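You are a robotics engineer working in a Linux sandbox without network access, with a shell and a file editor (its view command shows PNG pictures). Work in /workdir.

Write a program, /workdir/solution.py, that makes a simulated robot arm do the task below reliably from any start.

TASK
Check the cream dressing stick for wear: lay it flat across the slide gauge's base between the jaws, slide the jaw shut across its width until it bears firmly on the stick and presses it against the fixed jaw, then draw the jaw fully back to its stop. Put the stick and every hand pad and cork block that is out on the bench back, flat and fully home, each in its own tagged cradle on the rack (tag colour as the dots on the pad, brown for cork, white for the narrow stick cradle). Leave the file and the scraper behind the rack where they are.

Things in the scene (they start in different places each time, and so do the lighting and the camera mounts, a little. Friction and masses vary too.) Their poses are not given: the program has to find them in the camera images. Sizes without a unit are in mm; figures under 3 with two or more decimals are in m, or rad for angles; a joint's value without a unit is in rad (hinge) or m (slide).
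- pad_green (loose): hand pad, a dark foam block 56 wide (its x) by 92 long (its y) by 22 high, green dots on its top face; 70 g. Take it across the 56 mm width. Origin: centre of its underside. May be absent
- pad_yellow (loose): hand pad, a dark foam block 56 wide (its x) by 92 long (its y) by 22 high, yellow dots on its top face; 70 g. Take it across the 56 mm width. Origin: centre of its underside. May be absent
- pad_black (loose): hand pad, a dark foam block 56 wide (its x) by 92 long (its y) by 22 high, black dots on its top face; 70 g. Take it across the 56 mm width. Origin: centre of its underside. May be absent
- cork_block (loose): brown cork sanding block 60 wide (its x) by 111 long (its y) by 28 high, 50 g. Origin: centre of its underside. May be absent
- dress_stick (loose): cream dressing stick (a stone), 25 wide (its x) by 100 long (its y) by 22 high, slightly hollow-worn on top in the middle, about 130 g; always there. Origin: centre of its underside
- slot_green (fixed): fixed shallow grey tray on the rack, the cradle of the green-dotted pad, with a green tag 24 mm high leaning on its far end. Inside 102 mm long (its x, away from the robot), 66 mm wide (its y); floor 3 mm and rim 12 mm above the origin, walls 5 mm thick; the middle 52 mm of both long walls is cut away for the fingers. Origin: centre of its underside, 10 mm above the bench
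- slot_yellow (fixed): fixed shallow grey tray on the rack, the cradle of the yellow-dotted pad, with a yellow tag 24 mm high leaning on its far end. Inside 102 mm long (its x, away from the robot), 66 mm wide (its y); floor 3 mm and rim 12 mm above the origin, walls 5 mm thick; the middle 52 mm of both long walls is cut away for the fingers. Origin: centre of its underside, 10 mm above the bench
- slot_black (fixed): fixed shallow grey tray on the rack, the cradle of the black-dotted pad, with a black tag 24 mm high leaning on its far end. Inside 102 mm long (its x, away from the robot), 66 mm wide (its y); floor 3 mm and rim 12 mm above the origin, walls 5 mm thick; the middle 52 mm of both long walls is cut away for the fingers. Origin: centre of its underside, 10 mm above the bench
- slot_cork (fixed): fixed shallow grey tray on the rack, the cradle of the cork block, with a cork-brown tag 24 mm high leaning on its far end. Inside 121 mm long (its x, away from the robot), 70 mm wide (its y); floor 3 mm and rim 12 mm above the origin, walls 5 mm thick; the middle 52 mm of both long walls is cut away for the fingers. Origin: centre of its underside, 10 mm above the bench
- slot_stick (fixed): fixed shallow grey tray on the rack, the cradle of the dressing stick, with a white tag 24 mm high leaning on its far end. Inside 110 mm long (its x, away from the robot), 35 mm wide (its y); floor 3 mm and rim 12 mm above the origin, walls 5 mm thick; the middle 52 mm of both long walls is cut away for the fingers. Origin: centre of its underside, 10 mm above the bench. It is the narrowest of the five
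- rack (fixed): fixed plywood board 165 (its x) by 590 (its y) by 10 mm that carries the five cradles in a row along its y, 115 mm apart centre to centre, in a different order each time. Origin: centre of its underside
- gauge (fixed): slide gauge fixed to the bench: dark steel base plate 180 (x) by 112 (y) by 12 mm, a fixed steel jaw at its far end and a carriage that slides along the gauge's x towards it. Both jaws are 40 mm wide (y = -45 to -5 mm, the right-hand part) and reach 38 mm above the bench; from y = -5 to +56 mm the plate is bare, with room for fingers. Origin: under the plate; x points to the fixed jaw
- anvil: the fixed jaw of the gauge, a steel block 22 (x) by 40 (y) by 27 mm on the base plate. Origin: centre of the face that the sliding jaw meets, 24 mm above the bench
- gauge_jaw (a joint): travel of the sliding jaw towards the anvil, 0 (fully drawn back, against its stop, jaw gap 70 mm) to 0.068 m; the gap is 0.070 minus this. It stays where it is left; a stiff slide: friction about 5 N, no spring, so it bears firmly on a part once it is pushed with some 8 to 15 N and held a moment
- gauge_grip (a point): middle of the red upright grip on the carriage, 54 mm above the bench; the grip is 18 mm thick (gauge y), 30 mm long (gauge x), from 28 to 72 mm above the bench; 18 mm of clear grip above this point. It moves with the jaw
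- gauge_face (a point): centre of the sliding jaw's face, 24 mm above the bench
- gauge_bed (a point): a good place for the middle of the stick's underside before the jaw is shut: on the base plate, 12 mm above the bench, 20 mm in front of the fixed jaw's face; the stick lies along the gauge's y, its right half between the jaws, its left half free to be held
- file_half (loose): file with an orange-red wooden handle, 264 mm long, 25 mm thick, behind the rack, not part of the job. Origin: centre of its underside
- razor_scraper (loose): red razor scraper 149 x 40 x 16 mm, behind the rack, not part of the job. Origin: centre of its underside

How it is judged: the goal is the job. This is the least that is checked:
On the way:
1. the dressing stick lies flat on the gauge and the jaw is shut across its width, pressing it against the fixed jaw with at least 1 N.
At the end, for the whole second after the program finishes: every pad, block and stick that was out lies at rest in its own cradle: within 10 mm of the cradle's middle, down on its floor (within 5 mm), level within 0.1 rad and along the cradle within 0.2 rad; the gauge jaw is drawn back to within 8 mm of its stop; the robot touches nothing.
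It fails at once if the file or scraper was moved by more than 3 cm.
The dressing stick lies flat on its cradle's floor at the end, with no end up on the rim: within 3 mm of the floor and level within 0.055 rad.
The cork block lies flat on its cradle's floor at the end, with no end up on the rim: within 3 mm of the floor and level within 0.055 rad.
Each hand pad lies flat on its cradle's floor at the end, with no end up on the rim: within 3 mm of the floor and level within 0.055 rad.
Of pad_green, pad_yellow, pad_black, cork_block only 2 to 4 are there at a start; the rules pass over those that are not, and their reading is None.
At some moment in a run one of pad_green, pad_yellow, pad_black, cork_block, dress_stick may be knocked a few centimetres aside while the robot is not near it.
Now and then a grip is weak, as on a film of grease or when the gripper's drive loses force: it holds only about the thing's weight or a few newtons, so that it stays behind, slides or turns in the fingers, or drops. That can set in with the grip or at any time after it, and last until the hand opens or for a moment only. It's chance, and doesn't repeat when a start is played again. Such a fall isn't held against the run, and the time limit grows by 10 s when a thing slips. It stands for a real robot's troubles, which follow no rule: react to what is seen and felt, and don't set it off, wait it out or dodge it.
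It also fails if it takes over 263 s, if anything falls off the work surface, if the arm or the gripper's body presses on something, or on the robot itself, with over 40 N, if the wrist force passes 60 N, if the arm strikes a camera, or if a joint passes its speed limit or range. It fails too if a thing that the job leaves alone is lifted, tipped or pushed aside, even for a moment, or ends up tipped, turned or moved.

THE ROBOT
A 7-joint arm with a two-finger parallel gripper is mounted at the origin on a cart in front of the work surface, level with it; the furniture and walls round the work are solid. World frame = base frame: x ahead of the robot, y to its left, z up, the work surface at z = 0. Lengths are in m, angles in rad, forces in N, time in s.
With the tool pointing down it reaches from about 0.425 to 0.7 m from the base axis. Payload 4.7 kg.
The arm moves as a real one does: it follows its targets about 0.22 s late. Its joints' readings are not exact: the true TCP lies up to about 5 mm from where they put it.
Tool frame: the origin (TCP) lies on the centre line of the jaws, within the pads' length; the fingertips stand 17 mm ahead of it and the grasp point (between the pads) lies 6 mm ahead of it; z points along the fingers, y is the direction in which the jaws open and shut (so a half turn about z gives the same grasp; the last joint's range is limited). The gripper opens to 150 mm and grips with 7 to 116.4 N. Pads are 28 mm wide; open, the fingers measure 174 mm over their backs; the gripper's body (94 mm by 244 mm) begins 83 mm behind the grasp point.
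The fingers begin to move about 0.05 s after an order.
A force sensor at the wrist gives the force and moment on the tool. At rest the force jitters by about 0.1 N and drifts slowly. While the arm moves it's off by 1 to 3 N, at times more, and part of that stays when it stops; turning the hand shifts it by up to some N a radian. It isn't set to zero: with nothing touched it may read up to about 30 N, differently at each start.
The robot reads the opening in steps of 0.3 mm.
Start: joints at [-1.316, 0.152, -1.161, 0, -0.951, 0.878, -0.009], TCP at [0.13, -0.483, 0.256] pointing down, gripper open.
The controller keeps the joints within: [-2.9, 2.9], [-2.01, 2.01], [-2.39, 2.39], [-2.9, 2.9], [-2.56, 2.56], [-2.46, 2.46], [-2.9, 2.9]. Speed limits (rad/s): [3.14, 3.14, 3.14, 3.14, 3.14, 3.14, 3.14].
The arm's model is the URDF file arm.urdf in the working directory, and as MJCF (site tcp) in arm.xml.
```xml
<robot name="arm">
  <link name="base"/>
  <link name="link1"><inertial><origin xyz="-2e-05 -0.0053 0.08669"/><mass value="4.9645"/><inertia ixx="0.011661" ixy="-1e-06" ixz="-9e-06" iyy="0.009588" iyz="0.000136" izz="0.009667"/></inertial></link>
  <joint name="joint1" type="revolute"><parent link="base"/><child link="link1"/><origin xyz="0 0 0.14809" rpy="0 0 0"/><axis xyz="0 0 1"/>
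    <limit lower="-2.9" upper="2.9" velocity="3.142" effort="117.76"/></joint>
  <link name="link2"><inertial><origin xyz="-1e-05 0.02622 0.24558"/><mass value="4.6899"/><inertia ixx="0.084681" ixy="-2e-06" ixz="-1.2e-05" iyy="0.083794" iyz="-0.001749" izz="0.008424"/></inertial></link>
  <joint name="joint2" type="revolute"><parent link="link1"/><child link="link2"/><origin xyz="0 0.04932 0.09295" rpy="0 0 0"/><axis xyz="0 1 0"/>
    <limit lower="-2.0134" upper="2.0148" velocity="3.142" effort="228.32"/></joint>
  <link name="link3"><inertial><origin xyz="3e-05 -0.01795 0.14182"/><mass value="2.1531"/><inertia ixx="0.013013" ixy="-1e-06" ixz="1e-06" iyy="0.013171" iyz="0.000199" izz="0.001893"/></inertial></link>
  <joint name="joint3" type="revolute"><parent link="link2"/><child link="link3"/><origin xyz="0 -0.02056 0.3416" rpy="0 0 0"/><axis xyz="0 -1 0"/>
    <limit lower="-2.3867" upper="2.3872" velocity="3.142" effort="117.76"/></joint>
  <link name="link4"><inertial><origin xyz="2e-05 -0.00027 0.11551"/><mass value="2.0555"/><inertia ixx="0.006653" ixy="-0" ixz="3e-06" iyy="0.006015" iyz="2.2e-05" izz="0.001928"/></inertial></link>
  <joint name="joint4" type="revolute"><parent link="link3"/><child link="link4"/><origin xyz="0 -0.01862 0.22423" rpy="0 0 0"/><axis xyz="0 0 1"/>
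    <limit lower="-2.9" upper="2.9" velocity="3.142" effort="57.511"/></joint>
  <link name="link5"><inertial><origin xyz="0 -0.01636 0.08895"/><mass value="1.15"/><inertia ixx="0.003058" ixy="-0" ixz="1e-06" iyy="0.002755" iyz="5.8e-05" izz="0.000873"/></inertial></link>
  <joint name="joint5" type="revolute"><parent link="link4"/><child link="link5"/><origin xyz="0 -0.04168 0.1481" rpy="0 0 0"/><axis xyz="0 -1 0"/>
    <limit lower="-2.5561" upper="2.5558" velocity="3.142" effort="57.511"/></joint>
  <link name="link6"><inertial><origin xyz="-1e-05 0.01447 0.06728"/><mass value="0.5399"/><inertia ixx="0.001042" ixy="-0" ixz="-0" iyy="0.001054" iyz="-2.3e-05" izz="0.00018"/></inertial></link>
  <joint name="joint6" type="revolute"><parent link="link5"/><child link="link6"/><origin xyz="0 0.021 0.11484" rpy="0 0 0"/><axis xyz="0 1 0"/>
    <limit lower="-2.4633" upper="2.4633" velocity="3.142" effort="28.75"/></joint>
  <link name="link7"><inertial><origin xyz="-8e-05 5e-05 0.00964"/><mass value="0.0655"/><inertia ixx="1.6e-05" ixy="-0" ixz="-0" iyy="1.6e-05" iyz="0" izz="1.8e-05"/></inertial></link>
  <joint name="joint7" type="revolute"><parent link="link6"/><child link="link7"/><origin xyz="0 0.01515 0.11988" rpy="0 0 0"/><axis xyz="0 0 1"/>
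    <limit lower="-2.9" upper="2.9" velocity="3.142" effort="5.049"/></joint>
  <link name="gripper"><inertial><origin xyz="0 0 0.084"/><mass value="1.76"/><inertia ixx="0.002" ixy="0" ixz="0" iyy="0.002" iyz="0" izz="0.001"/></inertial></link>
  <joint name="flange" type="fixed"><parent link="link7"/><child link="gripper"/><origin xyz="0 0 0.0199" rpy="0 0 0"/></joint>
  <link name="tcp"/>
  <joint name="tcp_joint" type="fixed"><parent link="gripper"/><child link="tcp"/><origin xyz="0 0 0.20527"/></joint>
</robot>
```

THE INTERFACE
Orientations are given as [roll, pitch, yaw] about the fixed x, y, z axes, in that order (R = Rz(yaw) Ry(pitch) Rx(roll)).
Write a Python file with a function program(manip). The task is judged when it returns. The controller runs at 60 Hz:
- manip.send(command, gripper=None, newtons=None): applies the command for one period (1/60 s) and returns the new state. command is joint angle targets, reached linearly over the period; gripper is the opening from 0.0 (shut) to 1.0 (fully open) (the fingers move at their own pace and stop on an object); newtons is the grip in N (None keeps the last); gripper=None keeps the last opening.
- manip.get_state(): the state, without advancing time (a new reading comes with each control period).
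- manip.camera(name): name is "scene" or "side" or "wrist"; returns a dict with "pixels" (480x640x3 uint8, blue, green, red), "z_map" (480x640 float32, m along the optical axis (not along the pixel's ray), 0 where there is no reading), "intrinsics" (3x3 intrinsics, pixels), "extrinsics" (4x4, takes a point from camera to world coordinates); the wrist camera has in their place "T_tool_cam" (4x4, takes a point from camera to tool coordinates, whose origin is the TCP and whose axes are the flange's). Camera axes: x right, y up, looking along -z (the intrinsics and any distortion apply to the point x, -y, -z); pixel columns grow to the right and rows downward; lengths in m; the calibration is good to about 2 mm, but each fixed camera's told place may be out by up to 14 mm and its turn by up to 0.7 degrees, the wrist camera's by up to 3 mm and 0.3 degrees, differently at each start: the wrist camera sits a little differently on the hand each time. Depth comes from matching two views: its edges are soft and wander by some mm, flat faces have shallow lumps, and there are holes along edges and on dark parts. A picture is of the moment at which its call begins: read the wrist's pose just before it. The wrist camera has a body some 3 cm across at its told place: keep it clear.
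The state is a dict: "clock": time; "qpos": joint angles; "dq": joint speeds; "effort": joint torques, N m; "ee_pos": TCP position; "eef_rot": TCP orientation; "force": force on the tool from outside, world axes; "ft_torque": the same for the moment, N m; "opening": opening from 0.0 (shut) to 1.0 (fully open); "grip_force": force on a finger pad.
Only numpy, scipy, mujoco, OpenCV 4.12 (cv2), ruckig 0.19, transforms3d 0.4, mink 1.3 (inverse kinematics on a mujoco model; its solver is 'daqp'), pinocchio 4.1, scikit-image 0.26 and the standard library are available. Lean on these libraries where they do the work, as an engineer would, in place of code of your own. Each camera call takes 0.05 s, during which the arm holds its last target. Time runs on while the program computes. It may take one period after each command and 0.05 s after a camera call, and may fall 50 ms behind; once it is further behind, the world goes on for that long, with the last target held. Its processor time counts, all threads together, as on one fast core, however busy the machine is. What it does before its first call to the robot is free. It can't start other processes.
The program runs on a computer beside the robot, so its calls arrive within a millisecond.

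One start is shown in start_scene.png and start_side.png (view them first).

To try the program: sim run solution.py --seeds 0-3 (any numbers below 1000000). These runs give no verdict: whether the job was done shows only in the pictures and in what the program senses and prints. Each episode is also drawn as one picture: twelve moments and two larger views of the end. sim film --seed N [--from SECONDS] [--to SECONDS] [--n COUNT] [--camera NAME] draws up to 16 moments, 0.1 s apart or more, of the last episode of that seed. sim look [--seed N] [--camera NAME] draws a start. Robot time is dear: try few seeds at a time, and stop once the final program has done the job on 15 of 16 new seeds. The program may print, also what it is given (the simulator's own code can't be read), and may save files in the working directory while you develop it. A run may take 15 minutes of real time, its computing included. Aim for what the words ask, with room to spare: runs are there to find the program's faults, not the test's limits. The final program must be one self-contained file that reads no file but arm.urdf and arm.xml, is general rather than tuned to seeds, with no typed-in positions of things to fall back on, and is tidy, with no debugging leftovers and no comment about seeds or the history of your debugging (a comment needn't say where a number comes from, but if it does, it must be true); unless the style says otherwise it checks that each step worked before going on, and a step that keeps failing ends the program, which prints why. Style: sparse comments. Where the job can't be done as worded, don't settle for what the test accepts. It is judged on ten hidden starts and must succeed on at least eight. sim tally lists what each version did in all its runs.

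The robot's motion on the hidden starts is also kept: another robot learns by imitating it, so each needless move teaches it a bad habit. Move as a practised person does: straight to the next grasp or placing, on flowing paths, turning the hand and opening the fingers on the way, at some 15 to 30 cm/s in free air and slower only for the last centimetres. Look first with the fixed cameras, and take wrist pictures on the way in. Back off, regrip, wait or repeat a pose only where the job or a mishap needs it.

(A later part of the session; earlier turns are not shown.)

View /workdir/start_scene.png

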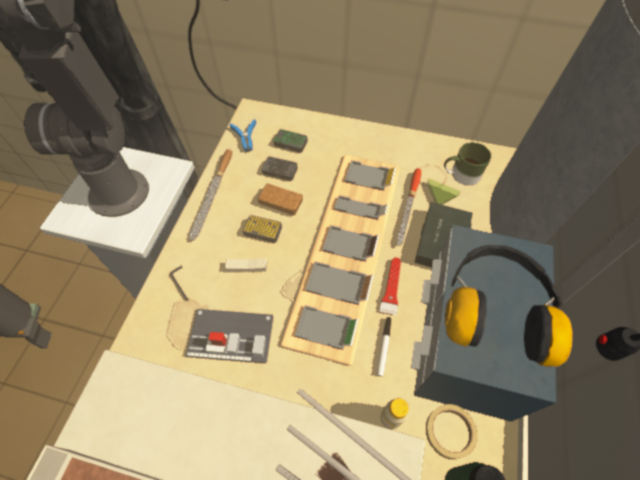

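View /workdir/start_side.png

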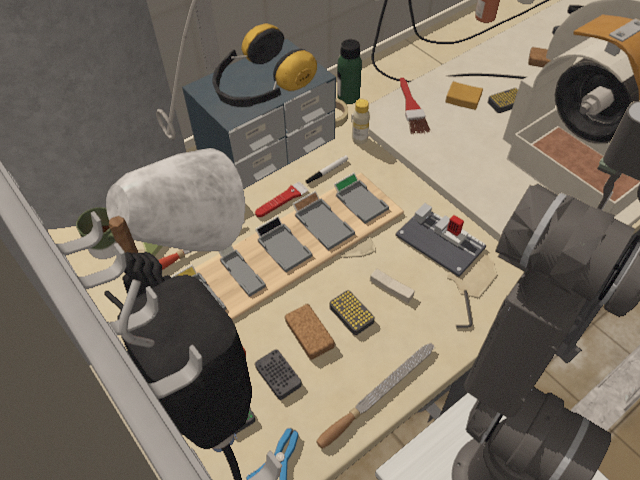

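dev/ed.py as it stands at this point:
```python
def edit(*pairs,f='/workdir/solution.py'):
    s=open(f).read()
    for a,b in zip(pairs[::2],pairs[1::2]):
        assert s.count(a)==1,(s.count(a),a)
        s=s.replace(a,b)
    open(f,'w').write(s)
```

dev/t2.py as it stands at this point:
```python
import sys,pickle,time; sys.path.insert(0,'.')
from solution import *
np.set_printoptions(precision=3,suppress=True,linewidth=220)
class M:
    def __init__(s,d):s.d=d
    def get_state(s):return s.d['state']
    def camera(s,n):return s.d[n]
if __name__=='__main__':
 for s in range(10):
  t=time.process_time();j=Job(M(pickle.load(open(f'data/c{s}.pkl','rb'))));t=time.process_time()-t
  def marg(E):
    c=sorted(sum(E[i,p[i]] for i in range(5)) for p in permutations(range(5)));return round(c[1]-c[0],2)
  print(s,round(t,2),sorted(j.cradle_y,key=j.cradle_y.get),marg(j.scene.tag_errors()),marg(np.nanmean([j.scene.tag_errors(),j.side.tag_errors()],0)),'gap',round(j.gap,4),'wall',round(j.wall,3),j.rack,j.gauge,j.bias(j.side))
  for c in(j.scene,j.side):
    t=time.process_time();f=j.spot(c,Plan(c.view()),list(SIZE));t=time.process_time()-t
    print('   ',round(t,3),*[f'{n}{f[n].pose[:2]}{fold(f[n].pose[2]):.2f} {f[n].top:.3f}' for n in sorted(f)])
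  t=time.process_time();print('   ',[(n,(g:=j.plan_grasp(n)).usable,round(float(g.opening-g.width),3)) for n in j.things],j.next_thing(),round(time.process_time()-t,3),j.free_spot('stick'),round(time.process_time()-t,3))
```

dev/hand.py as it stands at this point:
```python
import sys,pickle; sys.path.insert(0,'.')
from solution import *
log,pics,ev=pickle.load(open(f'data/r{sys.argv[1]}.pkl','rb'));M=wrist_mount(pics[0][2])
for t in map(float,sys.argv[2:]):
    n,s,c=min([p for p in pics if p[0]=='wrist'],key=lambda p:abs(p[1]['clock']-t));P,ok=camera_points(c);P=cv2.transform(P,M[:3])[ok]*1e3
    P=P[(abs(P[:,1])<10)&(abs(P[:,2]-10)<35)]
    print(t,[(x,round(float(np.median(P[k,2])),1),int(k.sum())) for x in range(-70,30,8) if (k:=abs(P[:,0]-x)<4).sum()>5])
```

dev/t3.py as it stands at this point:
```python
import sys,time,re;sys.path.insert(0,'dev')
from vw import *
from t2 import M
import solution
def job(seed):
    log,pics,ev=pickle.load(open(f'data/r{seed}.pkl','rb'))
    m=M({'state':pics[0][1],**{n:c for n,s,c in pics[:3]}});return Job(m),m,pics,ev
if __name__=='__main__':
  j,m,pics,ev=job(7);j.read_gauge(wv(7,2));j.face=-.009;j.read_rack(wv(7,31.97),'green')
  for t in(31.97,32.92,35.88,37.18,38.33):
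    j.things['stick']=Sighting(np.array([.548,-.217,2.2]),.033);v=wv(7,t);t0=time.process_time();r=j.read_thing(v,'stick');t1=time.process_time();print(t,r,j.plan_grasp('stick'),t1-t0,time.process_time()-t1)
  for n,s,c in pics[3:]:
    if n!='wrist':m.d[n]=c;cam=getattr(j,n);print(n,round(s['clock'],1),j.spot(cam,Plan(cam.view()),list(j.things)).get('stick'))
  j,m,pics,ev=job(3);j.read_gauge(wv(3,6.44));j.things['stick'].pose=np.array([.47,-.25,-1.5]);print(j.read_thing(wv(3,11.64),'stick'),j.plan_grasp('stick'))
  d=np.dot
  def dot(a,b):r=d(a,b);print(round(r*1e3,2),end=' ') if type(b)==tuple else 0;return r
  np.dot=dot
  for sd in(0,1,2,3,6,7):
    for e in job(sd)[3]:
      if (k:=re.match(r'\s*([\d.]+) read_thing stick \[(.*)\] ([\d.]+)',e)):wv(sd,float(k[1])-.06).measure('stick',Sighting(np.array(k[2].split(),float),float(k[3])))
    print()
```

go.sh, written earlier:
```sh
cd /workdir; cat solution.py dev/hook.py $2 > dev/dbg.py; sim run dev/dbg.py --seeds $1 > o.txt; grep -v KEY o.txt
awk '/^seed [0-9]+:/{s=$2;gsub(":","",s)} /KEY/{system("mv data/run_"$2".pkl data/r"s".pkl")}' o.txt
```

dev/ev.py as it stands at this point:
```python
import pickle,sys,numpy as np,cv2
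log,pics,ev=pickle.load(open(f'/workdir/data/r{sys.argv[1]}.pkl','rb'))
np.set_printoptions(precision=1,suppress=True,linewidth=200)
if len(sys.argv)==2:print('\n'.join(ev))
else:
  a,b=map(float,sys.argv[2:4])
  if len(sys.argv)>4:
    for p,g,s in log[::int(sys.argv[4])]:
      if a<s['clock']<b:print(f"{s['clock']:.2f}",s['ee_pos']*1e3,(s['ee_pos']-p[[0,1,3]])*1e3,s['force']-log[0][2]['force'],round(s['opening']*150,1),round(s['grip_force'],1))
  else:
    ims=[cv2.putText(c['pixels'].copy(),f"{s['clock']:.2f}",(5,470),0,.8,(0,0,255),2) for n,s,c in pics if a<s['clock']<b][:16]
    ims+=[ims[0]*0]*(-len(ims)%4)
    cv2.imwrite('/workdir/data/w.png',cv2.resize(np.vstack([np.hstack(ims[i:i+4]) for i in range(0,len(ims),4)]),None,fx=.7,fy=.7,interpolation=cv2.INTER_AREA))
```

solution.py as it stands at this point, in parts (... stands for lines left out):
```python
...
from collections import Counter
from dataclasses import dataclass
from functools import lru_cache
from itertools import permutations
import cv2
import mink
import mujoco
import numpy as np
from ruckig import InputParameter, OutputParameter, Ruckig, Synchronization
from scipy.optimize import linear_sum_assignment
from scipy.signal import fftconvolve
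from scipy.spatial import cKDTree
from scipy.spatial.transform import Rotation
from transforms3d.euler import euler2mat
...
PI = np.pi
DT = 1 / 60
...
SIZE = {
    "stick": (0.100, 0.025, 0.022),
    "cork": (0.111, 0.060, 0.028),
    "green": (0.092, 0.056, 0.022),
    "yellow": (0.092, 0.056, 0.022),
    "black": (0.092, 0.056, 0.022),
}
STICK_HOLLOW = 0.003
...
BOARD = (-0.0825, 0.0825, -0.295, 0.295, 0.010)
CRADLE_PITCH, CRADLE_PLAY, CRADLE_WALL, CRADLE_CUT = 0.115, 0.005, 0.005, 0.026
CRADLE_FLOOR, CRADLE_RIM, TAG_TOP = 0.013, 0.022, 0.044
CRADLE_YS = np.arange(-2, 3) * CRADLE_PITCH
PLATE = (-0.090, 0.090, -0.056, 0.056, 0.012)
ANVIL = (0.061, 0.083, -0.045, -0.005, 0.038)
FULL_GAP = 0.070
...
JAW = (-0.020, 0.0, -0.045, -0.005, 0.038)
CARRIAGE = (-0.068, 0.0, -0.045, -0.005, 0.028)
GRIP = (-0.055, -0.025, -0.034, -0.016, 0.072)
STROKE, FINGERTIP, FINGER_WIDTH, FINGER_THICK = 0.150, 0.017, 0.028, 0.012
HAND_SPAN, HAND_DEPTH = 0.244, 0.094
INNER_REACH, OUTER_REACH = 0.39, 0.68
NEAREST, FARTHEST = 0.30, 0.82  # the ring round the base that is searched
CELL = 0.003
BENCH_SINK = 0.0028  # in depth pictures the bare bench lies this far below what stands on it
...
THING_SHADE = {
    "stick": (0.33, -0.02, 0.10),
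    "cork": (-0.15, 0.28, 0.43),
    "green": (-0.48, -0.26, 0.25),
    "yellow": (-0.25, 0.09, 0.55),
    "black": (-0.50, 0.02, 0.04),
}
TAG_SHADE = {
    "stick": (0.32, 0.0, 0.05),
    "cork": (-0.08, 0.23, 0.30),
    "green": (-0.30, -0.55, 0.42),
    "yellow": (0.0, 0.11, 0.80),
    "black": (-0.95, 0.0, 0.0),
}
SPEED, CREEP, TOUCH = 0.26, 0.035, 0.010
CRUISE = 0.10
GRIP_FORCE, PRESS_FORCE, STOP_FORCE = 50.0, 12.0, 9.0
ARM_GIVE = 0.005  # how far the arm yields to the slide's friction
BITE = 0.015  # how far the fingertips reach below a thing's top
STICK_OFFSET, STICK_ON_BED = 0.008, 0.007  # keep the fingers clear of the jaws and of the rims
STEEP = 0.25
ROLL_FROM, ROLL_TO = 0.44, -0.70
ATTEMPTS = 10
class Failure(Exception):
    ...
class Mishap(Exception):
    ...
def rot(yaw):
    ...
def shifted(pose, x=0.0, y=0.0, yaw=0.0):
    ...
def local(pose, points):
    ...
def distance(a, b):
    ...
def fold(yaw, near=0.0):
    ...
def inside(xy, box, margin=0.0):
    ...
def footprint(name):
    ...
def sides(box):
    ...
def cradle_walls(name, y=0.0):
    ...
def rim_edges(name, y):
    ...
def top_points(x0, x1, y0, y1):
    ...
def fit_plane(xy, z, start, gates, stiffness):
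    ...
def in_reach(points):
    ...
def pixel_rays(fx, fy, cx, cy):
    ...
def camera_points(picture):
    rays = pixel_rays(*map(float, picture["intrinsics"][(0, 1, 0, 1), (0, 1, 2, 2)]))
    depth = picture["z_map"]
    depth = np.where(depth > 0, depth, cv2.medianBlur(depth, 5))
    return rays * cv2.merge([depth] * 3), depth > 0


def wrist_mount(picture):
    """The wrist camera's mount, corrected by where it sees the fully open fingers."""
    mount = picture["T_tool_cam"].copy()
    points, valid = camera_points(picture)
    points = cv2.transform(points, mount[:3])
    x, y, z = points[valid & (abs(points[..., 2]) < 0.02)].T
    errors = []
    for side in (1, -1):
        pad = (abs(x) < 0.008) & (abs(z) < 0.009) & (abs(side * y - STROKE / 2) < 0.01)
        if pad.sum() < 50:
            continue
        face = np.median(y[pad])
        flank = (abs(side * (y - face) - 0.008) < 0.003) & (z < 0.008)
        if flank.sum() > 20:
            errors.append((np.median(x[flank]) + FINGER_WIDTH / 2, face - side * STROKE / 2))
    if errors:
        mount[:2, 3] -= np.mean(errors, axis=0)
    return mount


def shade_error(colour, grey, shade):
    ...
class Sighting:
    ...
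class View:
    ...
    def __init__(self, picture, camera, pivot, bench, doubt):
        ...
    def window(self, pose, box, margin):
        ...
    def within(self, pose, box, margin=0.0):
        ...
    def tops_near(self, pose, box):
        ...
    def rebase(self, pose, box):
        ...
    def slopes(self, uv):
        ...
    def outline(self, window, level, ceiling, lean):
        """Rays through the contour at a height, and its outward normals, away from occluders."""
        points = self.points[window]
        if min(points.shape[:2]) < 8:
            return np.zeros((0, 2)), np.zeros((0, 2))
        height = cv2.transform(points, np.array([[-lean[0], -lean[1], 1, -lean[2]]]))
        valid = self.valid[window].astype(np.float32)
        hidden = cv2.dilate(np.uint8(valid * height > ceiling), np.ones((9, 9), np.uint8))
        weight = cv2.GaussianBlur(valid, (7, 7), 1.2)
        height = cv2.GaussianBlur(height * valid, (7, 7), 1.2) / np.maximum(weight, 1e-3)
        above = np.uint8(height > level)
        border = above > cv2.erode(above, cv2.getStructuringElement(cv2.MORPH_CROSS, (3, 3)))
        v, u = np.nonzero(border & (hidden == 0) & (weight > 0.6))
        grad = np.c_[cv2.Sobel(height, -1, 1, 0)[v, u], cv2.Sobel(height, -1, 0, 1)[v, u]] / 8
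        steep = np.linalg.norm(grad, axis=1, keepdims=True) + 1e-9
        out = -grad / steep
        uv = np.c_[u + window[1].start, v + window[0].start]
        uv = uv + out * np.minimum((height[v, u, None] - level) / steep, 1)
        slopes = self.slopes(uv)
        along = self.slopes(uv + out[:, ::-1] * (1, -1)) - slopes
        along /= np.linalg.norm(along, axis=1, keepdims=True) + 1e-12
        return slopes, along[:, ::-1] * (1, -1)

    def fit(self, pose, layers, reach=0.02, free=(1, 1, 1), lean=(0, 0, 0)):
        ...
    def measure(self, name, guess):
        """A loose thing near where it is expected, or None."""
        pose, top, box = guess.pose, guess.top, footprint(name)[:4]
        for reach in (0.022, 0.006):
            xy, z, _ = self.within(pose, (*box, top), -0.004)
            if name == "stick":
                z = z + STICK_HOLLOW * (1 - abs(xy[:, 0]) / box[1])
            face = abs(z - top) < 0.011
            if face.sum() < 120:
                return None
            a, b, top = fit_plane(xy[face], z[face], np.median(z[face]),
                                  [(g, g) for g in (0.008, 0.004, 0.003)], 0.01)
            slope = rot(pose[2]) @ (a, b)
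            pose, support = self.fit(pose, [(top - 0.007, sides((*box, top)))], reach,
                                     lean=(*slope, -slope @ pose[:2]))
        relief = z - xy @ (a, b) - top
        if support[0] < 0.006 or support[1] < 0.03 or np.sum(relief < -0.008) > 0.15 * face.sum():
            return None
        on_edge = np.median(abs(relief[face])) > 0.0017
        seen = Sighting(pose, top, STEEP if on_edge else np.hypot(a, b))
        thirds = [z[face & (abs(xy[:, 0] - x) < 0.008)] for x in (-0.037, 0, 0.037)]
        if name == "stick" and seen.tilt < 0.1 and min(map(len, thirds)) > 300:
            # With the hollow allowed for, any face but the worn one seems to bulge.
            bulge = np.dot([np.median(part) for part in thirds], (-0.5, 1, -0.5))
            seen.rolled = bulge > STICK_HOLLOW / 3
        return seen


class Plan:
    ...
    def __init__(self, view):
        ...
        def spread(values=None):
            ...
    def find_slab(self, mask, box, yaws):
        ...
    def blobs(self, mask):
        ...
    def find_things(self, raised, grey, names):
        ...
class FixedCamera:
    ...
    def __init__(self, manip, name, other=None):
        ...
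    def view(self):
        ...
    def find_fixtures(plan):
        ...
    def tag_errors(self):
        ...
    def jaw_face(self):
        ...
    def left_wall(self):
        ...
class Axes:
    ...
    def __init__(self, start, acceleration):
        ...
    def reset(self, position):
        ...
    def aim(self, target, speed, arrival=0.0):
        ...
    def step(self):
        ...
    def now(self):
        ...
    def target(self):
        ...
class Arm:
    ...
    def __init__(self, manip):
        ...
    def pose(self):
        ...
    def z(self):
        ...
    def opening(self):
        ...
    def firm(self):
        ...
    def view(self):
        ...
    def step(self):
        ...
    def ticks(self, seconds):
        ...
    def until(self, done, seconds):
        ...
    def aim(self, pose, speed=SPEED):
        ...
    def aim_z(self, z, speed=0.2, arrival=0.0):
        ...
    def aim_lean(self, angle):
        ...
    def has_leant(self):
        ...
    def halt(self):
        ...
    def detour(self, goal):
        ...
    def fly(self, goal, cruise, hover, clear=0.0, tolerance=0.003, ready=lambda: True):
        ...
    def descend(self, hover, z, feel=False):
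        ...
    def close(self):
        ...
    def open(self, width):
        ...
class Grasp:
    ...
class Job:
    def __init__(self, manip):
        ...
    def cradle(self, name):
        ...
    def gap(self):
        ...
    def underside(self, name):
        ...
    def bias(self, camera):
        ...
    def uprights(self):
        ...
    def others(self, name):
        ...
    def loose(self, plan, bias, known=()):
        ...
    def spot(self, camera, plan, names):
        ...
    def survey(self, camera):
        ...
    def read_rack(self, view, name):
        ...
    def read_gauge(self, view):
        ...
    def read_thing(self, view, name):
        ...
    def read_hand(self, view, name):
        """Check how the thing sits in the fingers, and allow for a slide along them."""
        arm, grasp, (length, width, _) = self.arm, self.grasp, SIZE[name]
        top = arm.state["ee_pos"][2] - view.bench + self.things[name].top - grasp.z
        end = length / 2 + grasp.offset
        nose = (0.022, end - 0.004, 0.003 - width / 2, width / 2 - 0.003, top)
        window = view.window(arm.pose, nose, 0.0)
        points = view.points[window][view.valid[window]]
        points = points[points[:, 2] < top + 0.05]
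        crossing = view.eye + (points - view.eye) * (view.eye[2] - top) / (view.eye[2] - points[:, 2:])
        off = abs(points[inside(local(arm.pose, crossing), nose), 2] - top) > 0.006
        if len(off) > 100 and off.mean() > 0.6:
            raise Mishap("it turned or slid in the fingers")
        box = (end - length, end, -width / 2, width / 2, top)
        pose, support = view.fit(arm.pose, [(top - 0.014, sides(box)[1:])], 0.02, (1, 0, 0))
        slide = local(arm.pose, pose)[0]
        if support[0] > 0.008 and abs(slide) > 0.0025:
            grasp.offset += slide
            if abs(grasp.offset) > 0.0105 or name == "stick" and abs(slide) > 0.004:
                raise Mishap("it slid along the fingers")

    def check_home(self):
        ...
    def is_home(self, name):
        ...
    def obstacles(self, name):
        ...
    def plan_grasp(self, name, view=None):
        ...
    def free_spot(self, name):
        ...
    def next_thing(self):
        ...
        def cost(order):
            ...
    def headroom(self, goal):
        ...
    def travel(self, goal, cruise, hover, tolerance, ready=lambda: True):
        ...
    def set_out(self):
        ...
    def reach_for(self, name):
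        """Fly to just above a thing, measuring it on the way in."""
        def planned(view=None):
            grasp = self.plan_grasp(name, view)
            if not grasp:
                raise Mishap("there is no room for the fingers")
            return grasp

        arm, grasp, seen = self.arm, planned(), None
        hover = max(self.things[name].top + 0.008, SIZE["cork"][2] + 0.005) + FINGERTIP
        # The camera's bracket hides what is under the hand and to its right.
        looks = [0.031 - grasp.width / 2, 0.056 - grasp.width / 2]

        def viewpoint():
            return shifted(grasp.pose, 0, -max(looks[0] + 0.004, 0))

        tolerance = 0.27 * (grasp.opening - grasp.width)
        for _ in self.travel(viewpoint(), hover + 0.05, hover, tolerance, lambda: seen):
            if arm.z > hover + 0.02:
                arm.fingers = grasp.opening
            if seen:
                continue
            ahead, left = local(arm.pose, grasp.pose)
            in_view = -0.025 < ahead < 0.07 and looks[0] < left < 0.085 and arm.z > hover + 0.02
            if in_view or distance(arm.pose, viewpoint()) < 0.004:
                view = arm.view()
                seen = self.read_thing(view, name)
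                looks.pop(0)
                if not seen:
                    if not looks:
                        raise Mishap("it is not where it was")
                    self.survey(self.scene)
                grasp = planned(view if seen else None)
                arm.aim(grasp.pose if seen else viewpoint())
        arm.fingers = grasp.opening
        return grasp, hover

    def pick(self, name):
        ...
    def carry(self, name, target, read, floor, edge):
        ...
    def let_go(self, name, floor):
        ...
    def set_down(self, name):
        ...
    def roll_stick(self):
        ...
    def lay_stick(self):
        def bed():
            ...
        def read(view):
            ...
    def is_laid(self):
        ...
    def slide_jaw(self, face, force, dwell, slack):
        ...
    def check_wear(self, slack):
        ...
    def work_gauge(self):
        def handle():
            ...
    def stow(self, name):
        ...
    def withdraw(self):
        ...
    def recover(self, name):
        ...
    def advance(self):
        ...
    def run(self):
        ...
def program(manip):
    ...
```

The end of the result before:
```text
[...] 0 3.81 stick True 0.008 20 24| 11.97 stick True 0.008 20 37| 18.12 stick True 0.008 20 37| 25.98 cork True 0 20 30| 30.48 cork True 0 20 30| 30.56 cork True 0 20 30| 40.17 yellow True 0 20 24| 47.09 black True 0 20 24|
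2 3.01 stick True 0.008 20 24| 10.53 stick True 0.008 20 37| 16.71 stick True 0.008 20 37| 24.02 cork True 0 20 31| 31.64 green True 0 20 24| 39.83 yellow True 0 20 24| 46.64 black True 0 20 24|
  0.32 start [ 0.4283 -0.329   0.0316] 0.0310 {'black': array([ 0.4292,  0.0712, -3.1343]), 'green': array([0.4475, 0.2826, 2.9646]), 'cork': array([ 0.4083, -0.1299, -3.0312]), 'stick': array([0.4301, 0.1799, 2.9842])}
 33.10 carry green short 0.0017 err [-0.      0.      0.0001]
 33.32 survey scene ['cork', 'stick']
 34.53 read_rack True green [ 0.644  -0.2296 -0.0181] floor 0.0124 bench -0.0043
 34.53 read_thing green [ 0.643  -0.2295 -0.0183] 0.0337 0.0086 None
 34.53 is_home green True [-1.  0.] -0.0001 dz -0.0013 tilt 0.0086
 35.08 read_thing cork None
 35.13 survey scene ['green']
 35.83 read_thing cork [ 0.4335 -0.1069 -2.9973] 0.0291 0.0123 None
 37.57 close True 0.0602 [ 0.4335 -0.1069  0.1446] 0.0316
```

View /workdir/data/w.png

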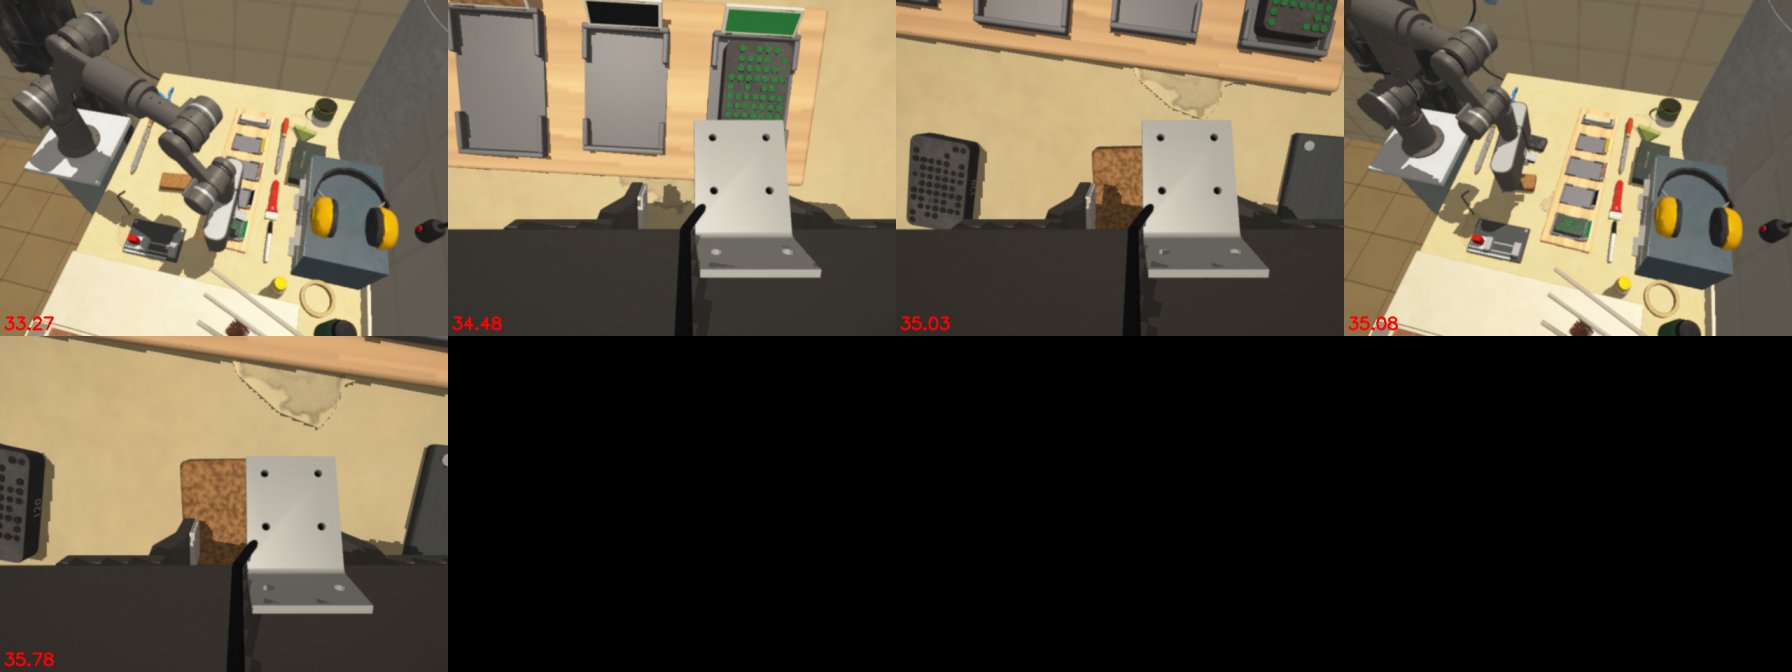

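```bash
cd /workdir; python3 - <<'E'
import sys;sys.path.insert(0,'dev')
from ed import edit
edit('''        if support[0] < 0.006 or support[1] < 0.03 or np.sum(relief < -0.008) > 0.15 * face.sum():
''','''        if (support[0] < 0.006 or support[1] < 0.012 or sum(support) < 0.036
                or np.sum(relief < -0.008) > 0.15 * face.sum()):
''',
'''        tolerance = 0.27 * (grasp.opening - grasp.width)
        for _ in self.travel(viewpoint(), hover + 0.05, hover, tolerance, lambda: seen):
''','''        def ready():
            return seen and distance(arm.pose, grasp.pose) < 0.3 * (grasp.opening - grasp.width)

        for _ in self.travel(viewpoint(), hover + 0.05, hover, 0.006, ready):
''')
E
OMP_NUM_THREADS=1 python3 dev/t2.py | grep -E '^    0' | sed 's/\[[^]]*\][-0-9. ]*/ /g' | paste - -; sim run solution.py --seeds 200-203 | grep -v drawn; sim run solution.py --seeds 204-207
```

```text
    0.064 black cork stick yellow 	    0.055 black cork yellow 
    0.035 black green stick 	    0.036 black green 
    0.04 black cork green stick yellow 	    0.038 black cork stick yellow 
    0.038 cork green stick yellow 	    0.038 cork green stick 
    0.047 black cork green stick yellow 	    0.04 cork green stick yellow 
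    0.032 black green stick 	    0.036 black stick 
    0.038 green stick yellow 	    0.044 green stick yellow 
    0.032 black stick yellow 	    0.035 black yellow 
    0.036 black green stick yellow 	    0.035 black stick yellow 
    0.042 black cork green stick yellow 	    0.041 black green stick yellow 
seed 200: ran (46.74 s, 0.16 s of it while the program computed)
  peaks (forces smoothed over 0.04 s; joint_speed as a share of its limit): {'wrist_N': 27.26, 'joint_speed': 0.41}
  printed:
seed 201: ran (60.23 s, 1.32 s of it while the program computed)
  peaks (forces smoothed over 0.04 s; joint_speed as a share of its limit): {'wrist_N': 26.04, 'joint_speed': 0.39}
  printed:
    stick: the grip is weak; gripping again
    yellow: the grip is weak; gripping again
seed 202: ran (51.24 s, 1.46 s of it while the program computed)
  peaks (forces smoothed over 0.04 s; joint_speed as a share of its limit): {'wrist_N': 26.42, 'joint_speed': 0.28}
  printed:
seed 203: ran (49.39 s, 1.43 s of it while the program computed)
  peaks (forces smoothed over 0.04 s; joint_speed as a share of its limit): {'wrist_N': 28.98, 'joint_speed': 0.36}
  printed:
4 run
seed 204: ran (42.47 s, 0.15 s of it while the program computed)
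  peaks (forces smoothed over 0.04 s; joint_speed as a share of its limit): {'wrist_N': 27.99, 'joint_speed': 0.27}
  printed:
    Done: stick gauged, jaw drawn back; in their cradles: green, stick, yellow
seed 205: ran (54.85 s, 0.27 s of it while the program computed)
  peaks (forces smoothed over 0.04 s; joint_speed as a share of its limit): {'wrist_N': 26.14, 'joint_speed': 0.42}
  printed:
    stick: it turned or slid in the fingers (20.4 s)
    Done: stick gauged, jaw drawn back; in their cradles: black, cork, stick, yellow
seed 206: ran (56.13 s, 0.19 s of it while the program computed)
  peaks (forces smoothed over 0.04 s; joint_speed as a share of its limit): {'wrist_N': 27.07, 'joint_speed': 0.38}
  printed:
    Done: stick gauged, jaw drawn back; in their cradles: black, cork, green, stick, yellow
seed 207: ran (40.63 s, 0.12 s of it while the program computed)
  peaks (forces smoothed over 0.04 s; joint_speed as a share of its limit): {'wrist_N': 25.79, 'joint_speed': 0.39}
  printed:
    Done: stick gauged, jaw drawn back; in their cradles: cork, stick, yellow
seed 204 drawn, picture: /workdir/pics/film_36_204.png
seed 205 drawn, picture: /workdir/pics/film_36_205.png
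seed 206 drawn, picture: /workdir/pics/film_36_206.png
seed 207 drawn, picture: /workdir/pics/film_36_207.png
4 run
```

```bash
cd /workdir; cat > dev/ends.py <<'E'
import cv2,numpy as np,glob,sys
r=[]
for s in range(int(sys.argv[1]),int(sys.argv[1])+8):
    im=cv2.imread(sorted(glob.glob(f'/workdir/pics/film_*_{s}.png'))[-1])
    z=lambda a:cv2.resize(a[40:190,60:215],(232,225),interpolation=cv2.INTER_CUBIC)
    r.append(cv2.putText(np.hstack([np.vstack([z(im[:225,:300]),z(im[450:675,900:])]),im[675:,:600],im[675:,760:1080]]),str(s),(250,430),0,1,(0,255,255),2))
cv2.imwrite('/workdir/data/w.png',np.vstack([np.hstack(r[i:i+2]) for i in(0,2,4,6)]))
E
python3 dev/ends.py 200; cp $(sim film --seed 205 --from 18.8 --to 23.5 --n 12 --camera wrist | awk '{print $2}') data/a.png
```

View /workdir/data/w.png

View /workdir/data/a.png

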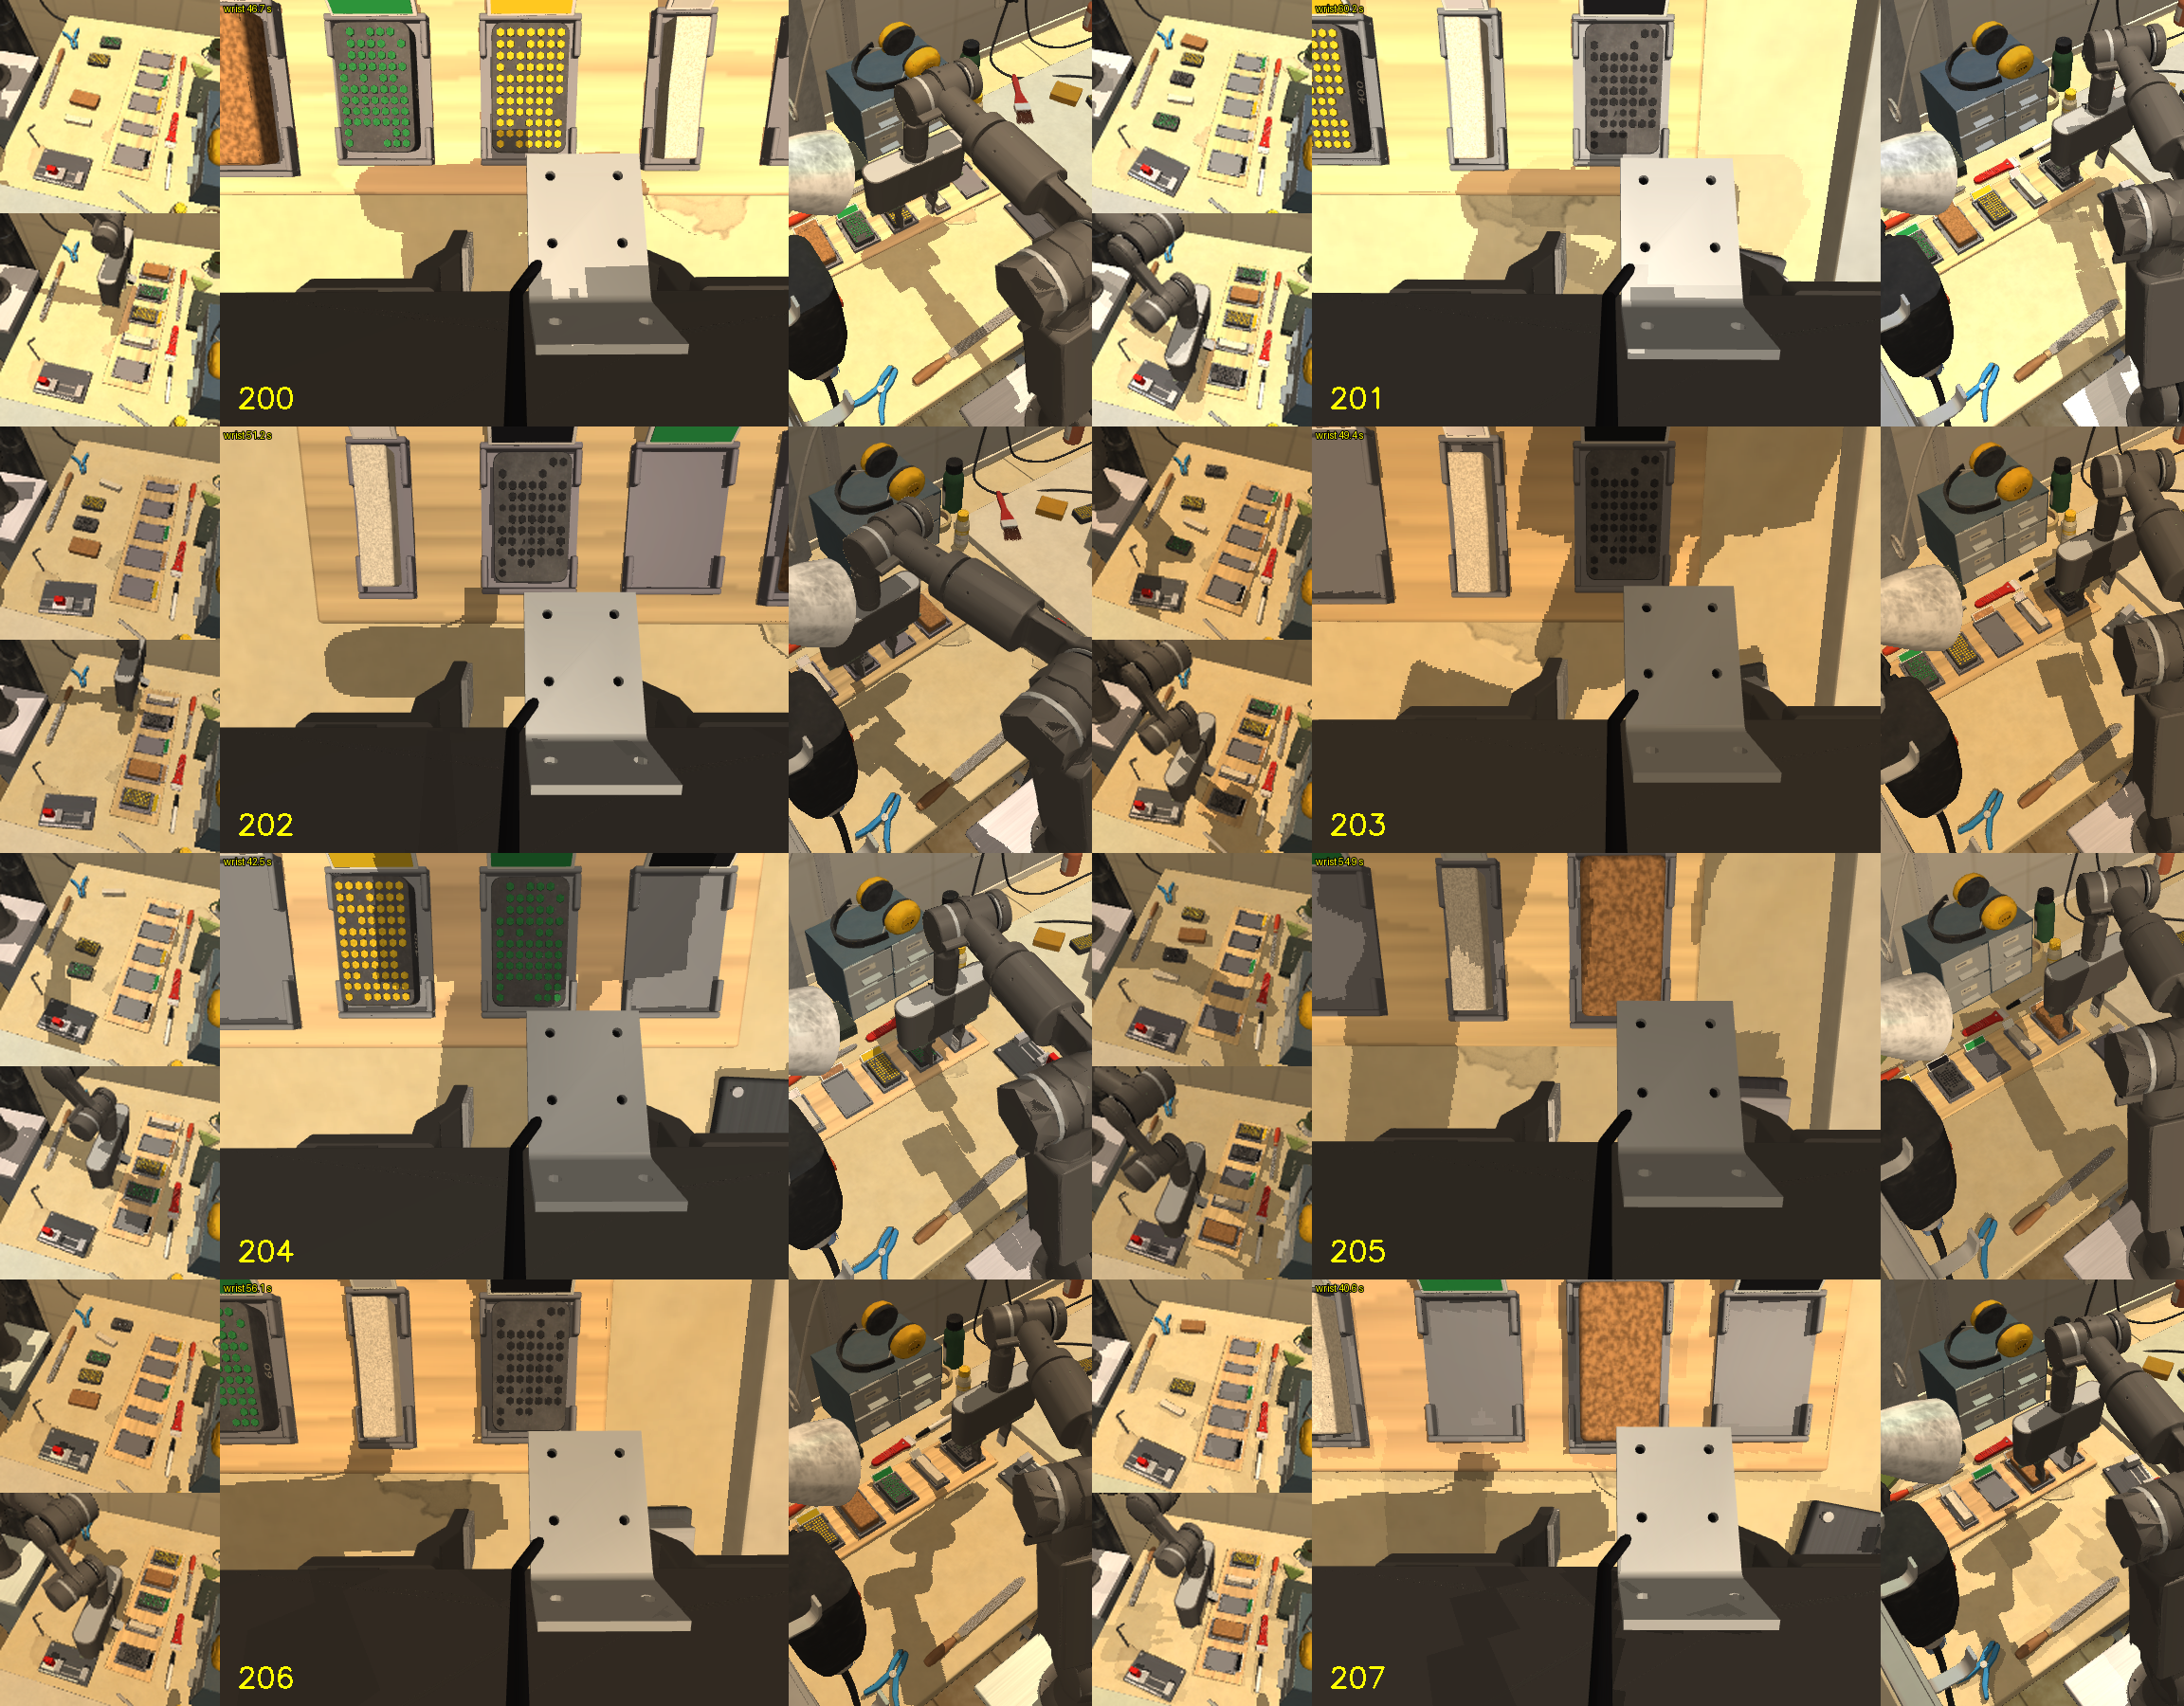

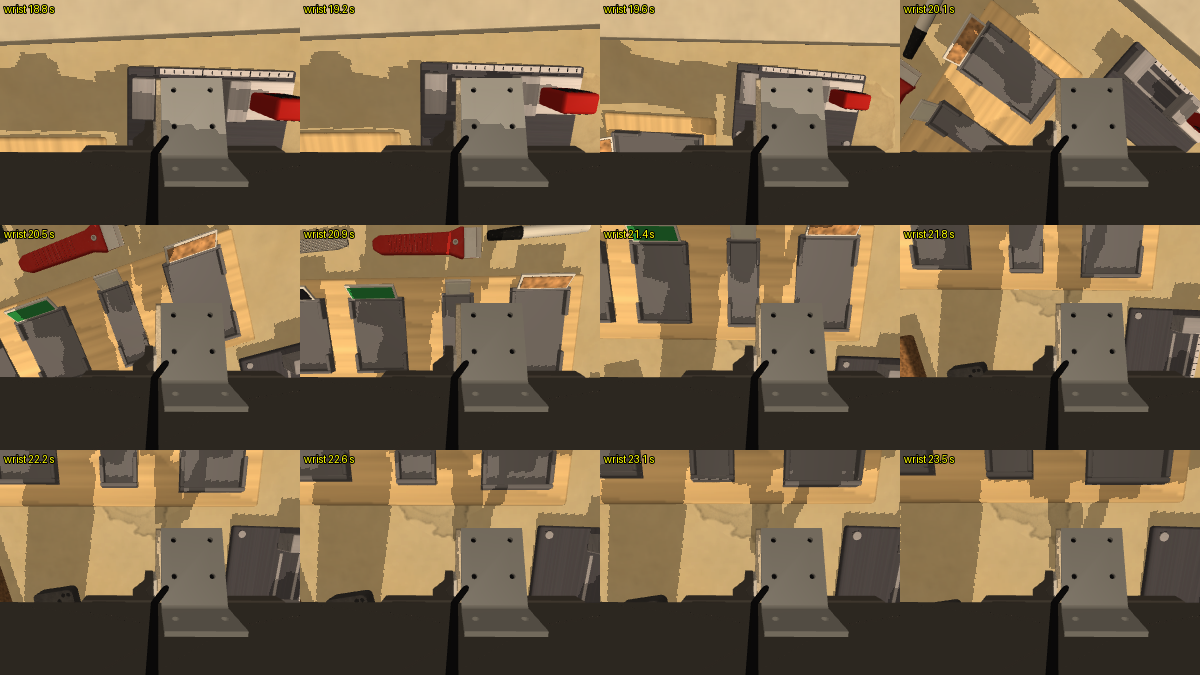

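```bash
cd /workdir; cat > dev/inj3.py <<'E'
def _x(s,*a):raise Failure('test over')
Job.recover=_x;Job.check_home=_x
E
bash dev/go.sh 205 dev/inj3.py; python3 dev/ev.py 205 | tail -5; python3 dev/hand.py 205 7 20.4;  python3 dev/ev.py 205 18.9 20.5 3 | awk '{printf "%s:%s ",$1,$NF}'
```

```text
seed 205: ran (7.28 s)
  peaks (forces smoothed over 0.04 s; joint_speed as a share of its limit): {'wrist_N': 4.91, 'joint_speed': 0.42}
  printed:
    stick: it turned or slid in the fingers (5.8 s)
    Stopped: test over
seed 205 drawn, picture: /workdir/pics/film_37_205.png
1 run
  1.95 read_gauge False [ 0.4515 -0.3305 -0.0491] gap 0.0550 bench -0.0021
  2.07 read_thing stick [ 0.4106 -0.1277  3.1478] 0.0226 0.0057 False
  4.13 close True 0.0248 [ 0.4028 -0.1278  0.0046] 0.0250
  5.88 read_hand RAISED it turned or slid in the fingers
  5.88 carry RAISED it turned or slid in the fingers
7.0 [(-62, 3.2, 8), (-54, -0.5, 9), (-46, -0.8, 25), (-38, 0.4, 51), (-30, -0.4, 60), (-22, 2.2, 59), (-14, 0.9, 53), (-6, 3.3, 64), (2, 3.0, 51)]
20.4 [(-62, 3.2, 8), (-54, -0.5, 9), (-46, -0.8, 25), (-38, 0.4, 51), (-30, -0.4, 60), (-22, 2.2, 59), (-14, 0.9, 53), (-6, 3.3, 64), (2, 3.0, 51)]
```

```bash
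cd /workdir; python3 - <<'E'
import sys;sys.path.insert(0,'dev')
from ed import edit
edit('''        window = view.window(arm.pose, nose, 0.0)
        points = view.points[window][view.valid[window]]
        points = points[points[:, 2] < top + 0.05]
''','''        window = view.window(arm.pose, nose, 0.01)
        points = view.points[window][view.valid[window] & ~view.hidden(window, top + 0.03)]
''',
'''        hidden = cv2.dilate(np.uint8(valid * height > ceiling), np.ones((9, 9), np.uint8))
''','''        hidden = fringed(valid * height > ceiling)
''',"border & (hidden == 0) &","border & ~hidden &",
'''def wrist_mount(''','''def fringed(mask):
    """A mask of near things, with the band of blurred depth round them."""
    return cv2.dilate(np.uint8(mask), np.ones((9, 9), np.uint8)) > 0


def wrist_mount(''',
'''        points = view.points[window][view.valid[window] & ~view.hidden(window, top + 0.03)]
''','''        points, valid = view.points[window], view.valid[window]
        points = points[valid & ~fringed(valid & (points[..., 2] > top + 0.03))]
''',
"0.003 - width / 2, width / 2 - 0.003, top)","0.004 - width / 2, width / 2 - 0.004, top)")
from t3 import *
src=open('solution.py').read().replace("        if len(off) > 100","        print(name,len(off),round(off.sum()/max(1,len(off)),2),end=' ')\n        if len(off) > 100").replace("        if support[0] > 0.008 and","        print(round(slide*1e3,1),round(support[0]*1e3),end=' | ')\n        if support[0] > 0.008 and")
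ns={'__name__':'solution'};exec(src,ns)
for sd in(205,0,1,2,6,100,101,102,103):
    j,m,pics,ev=job(sd);print('\n',sd,end=' ')
    for e in ev:
      if (k:=re.match(r'\s*([\d.]+) read_thing (\w+) \[(.*)\] ([\d.]+)',e)):name=k[2];j.things[name].top=float(k[4])
      if 'close' in e:z=float(e.split()[-1])
      if 'read_hand' in e:
        t=float(e.split()[0])-.05;j.arm.state=min([p for p in pics if p[0]=='wrist'],key=lambda p:abs(p[1]['clock']-t))[1]
        j.grasp=Grasp(None,z,0,0,.008 if name=='stick' else float(e.split()[-1]),True)
        try:ns['Job'].read_hand(j,wv(sd,t),name)
        except Exception as x:print('RAISE',x)
E
```

```text

 205 stick 0 0.0 -0.3 1 | 
 0 stick 209 0.0 -0.0 32 | stick 165 0.0 0.4 30 | cork 2701 0.0 0.8 30 | yellow 1582 0.0 -0.2 21 | black 1610 0.0 -1.0 25 | 
 1 stick 0 0.0 0.9 13 | stick 0 0.0 1.4 16 | black 1212 0.0 -0.3 18 | green 1214 0.0 0.5 16 | 
 2 stick 18 0.0 -0.6 28 | stick 37 0.0 0.4 34 | cork 2416 0.0 -0.3 26 | green 1412 0.0 -0.8 20 | yellow 1461 0.0 -0.3 19 | black 1394 0.0 -0.4 21 | 
 6 stick 193 0.0 0.1 6 | stick 184 0.0 1.0 7 | green 1638 0.0 -0.5 24 | yellow 1606 0.0 -0.7 25 | 
 100 stick 0 0.0 -0.4 20 | stick 2 0.0 0.5 34 | black 1394 0.0 -0.9 21 | green 1332 0.0 -0.1 21 | 
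 101 stick 9 0.0 0.5 23 | stick 11 0.0 0.6 28 | green 1378 0.0 -0.3 19 | black 1410 0.0 -0.9 21 | 
 102 stick 0 0.0 -0.5 2 | stick 0 0.0 0.8 2 | green 1361 0.0 -0.1 19 | cork 2205 0.0 0.6 24 | black 1331 0.0 -0.3 18 | 
 103 stick 299 1.0 RAISE it turned or slid in the fingers
stick 190 0.0 0.5 12 | green 2120 0.0 -1.1 25 | cork 2625 0.0 0.5 27 | black 1528 0.0 -0.4 23 | yellow 1559 0.0 -0.8 23 |
```

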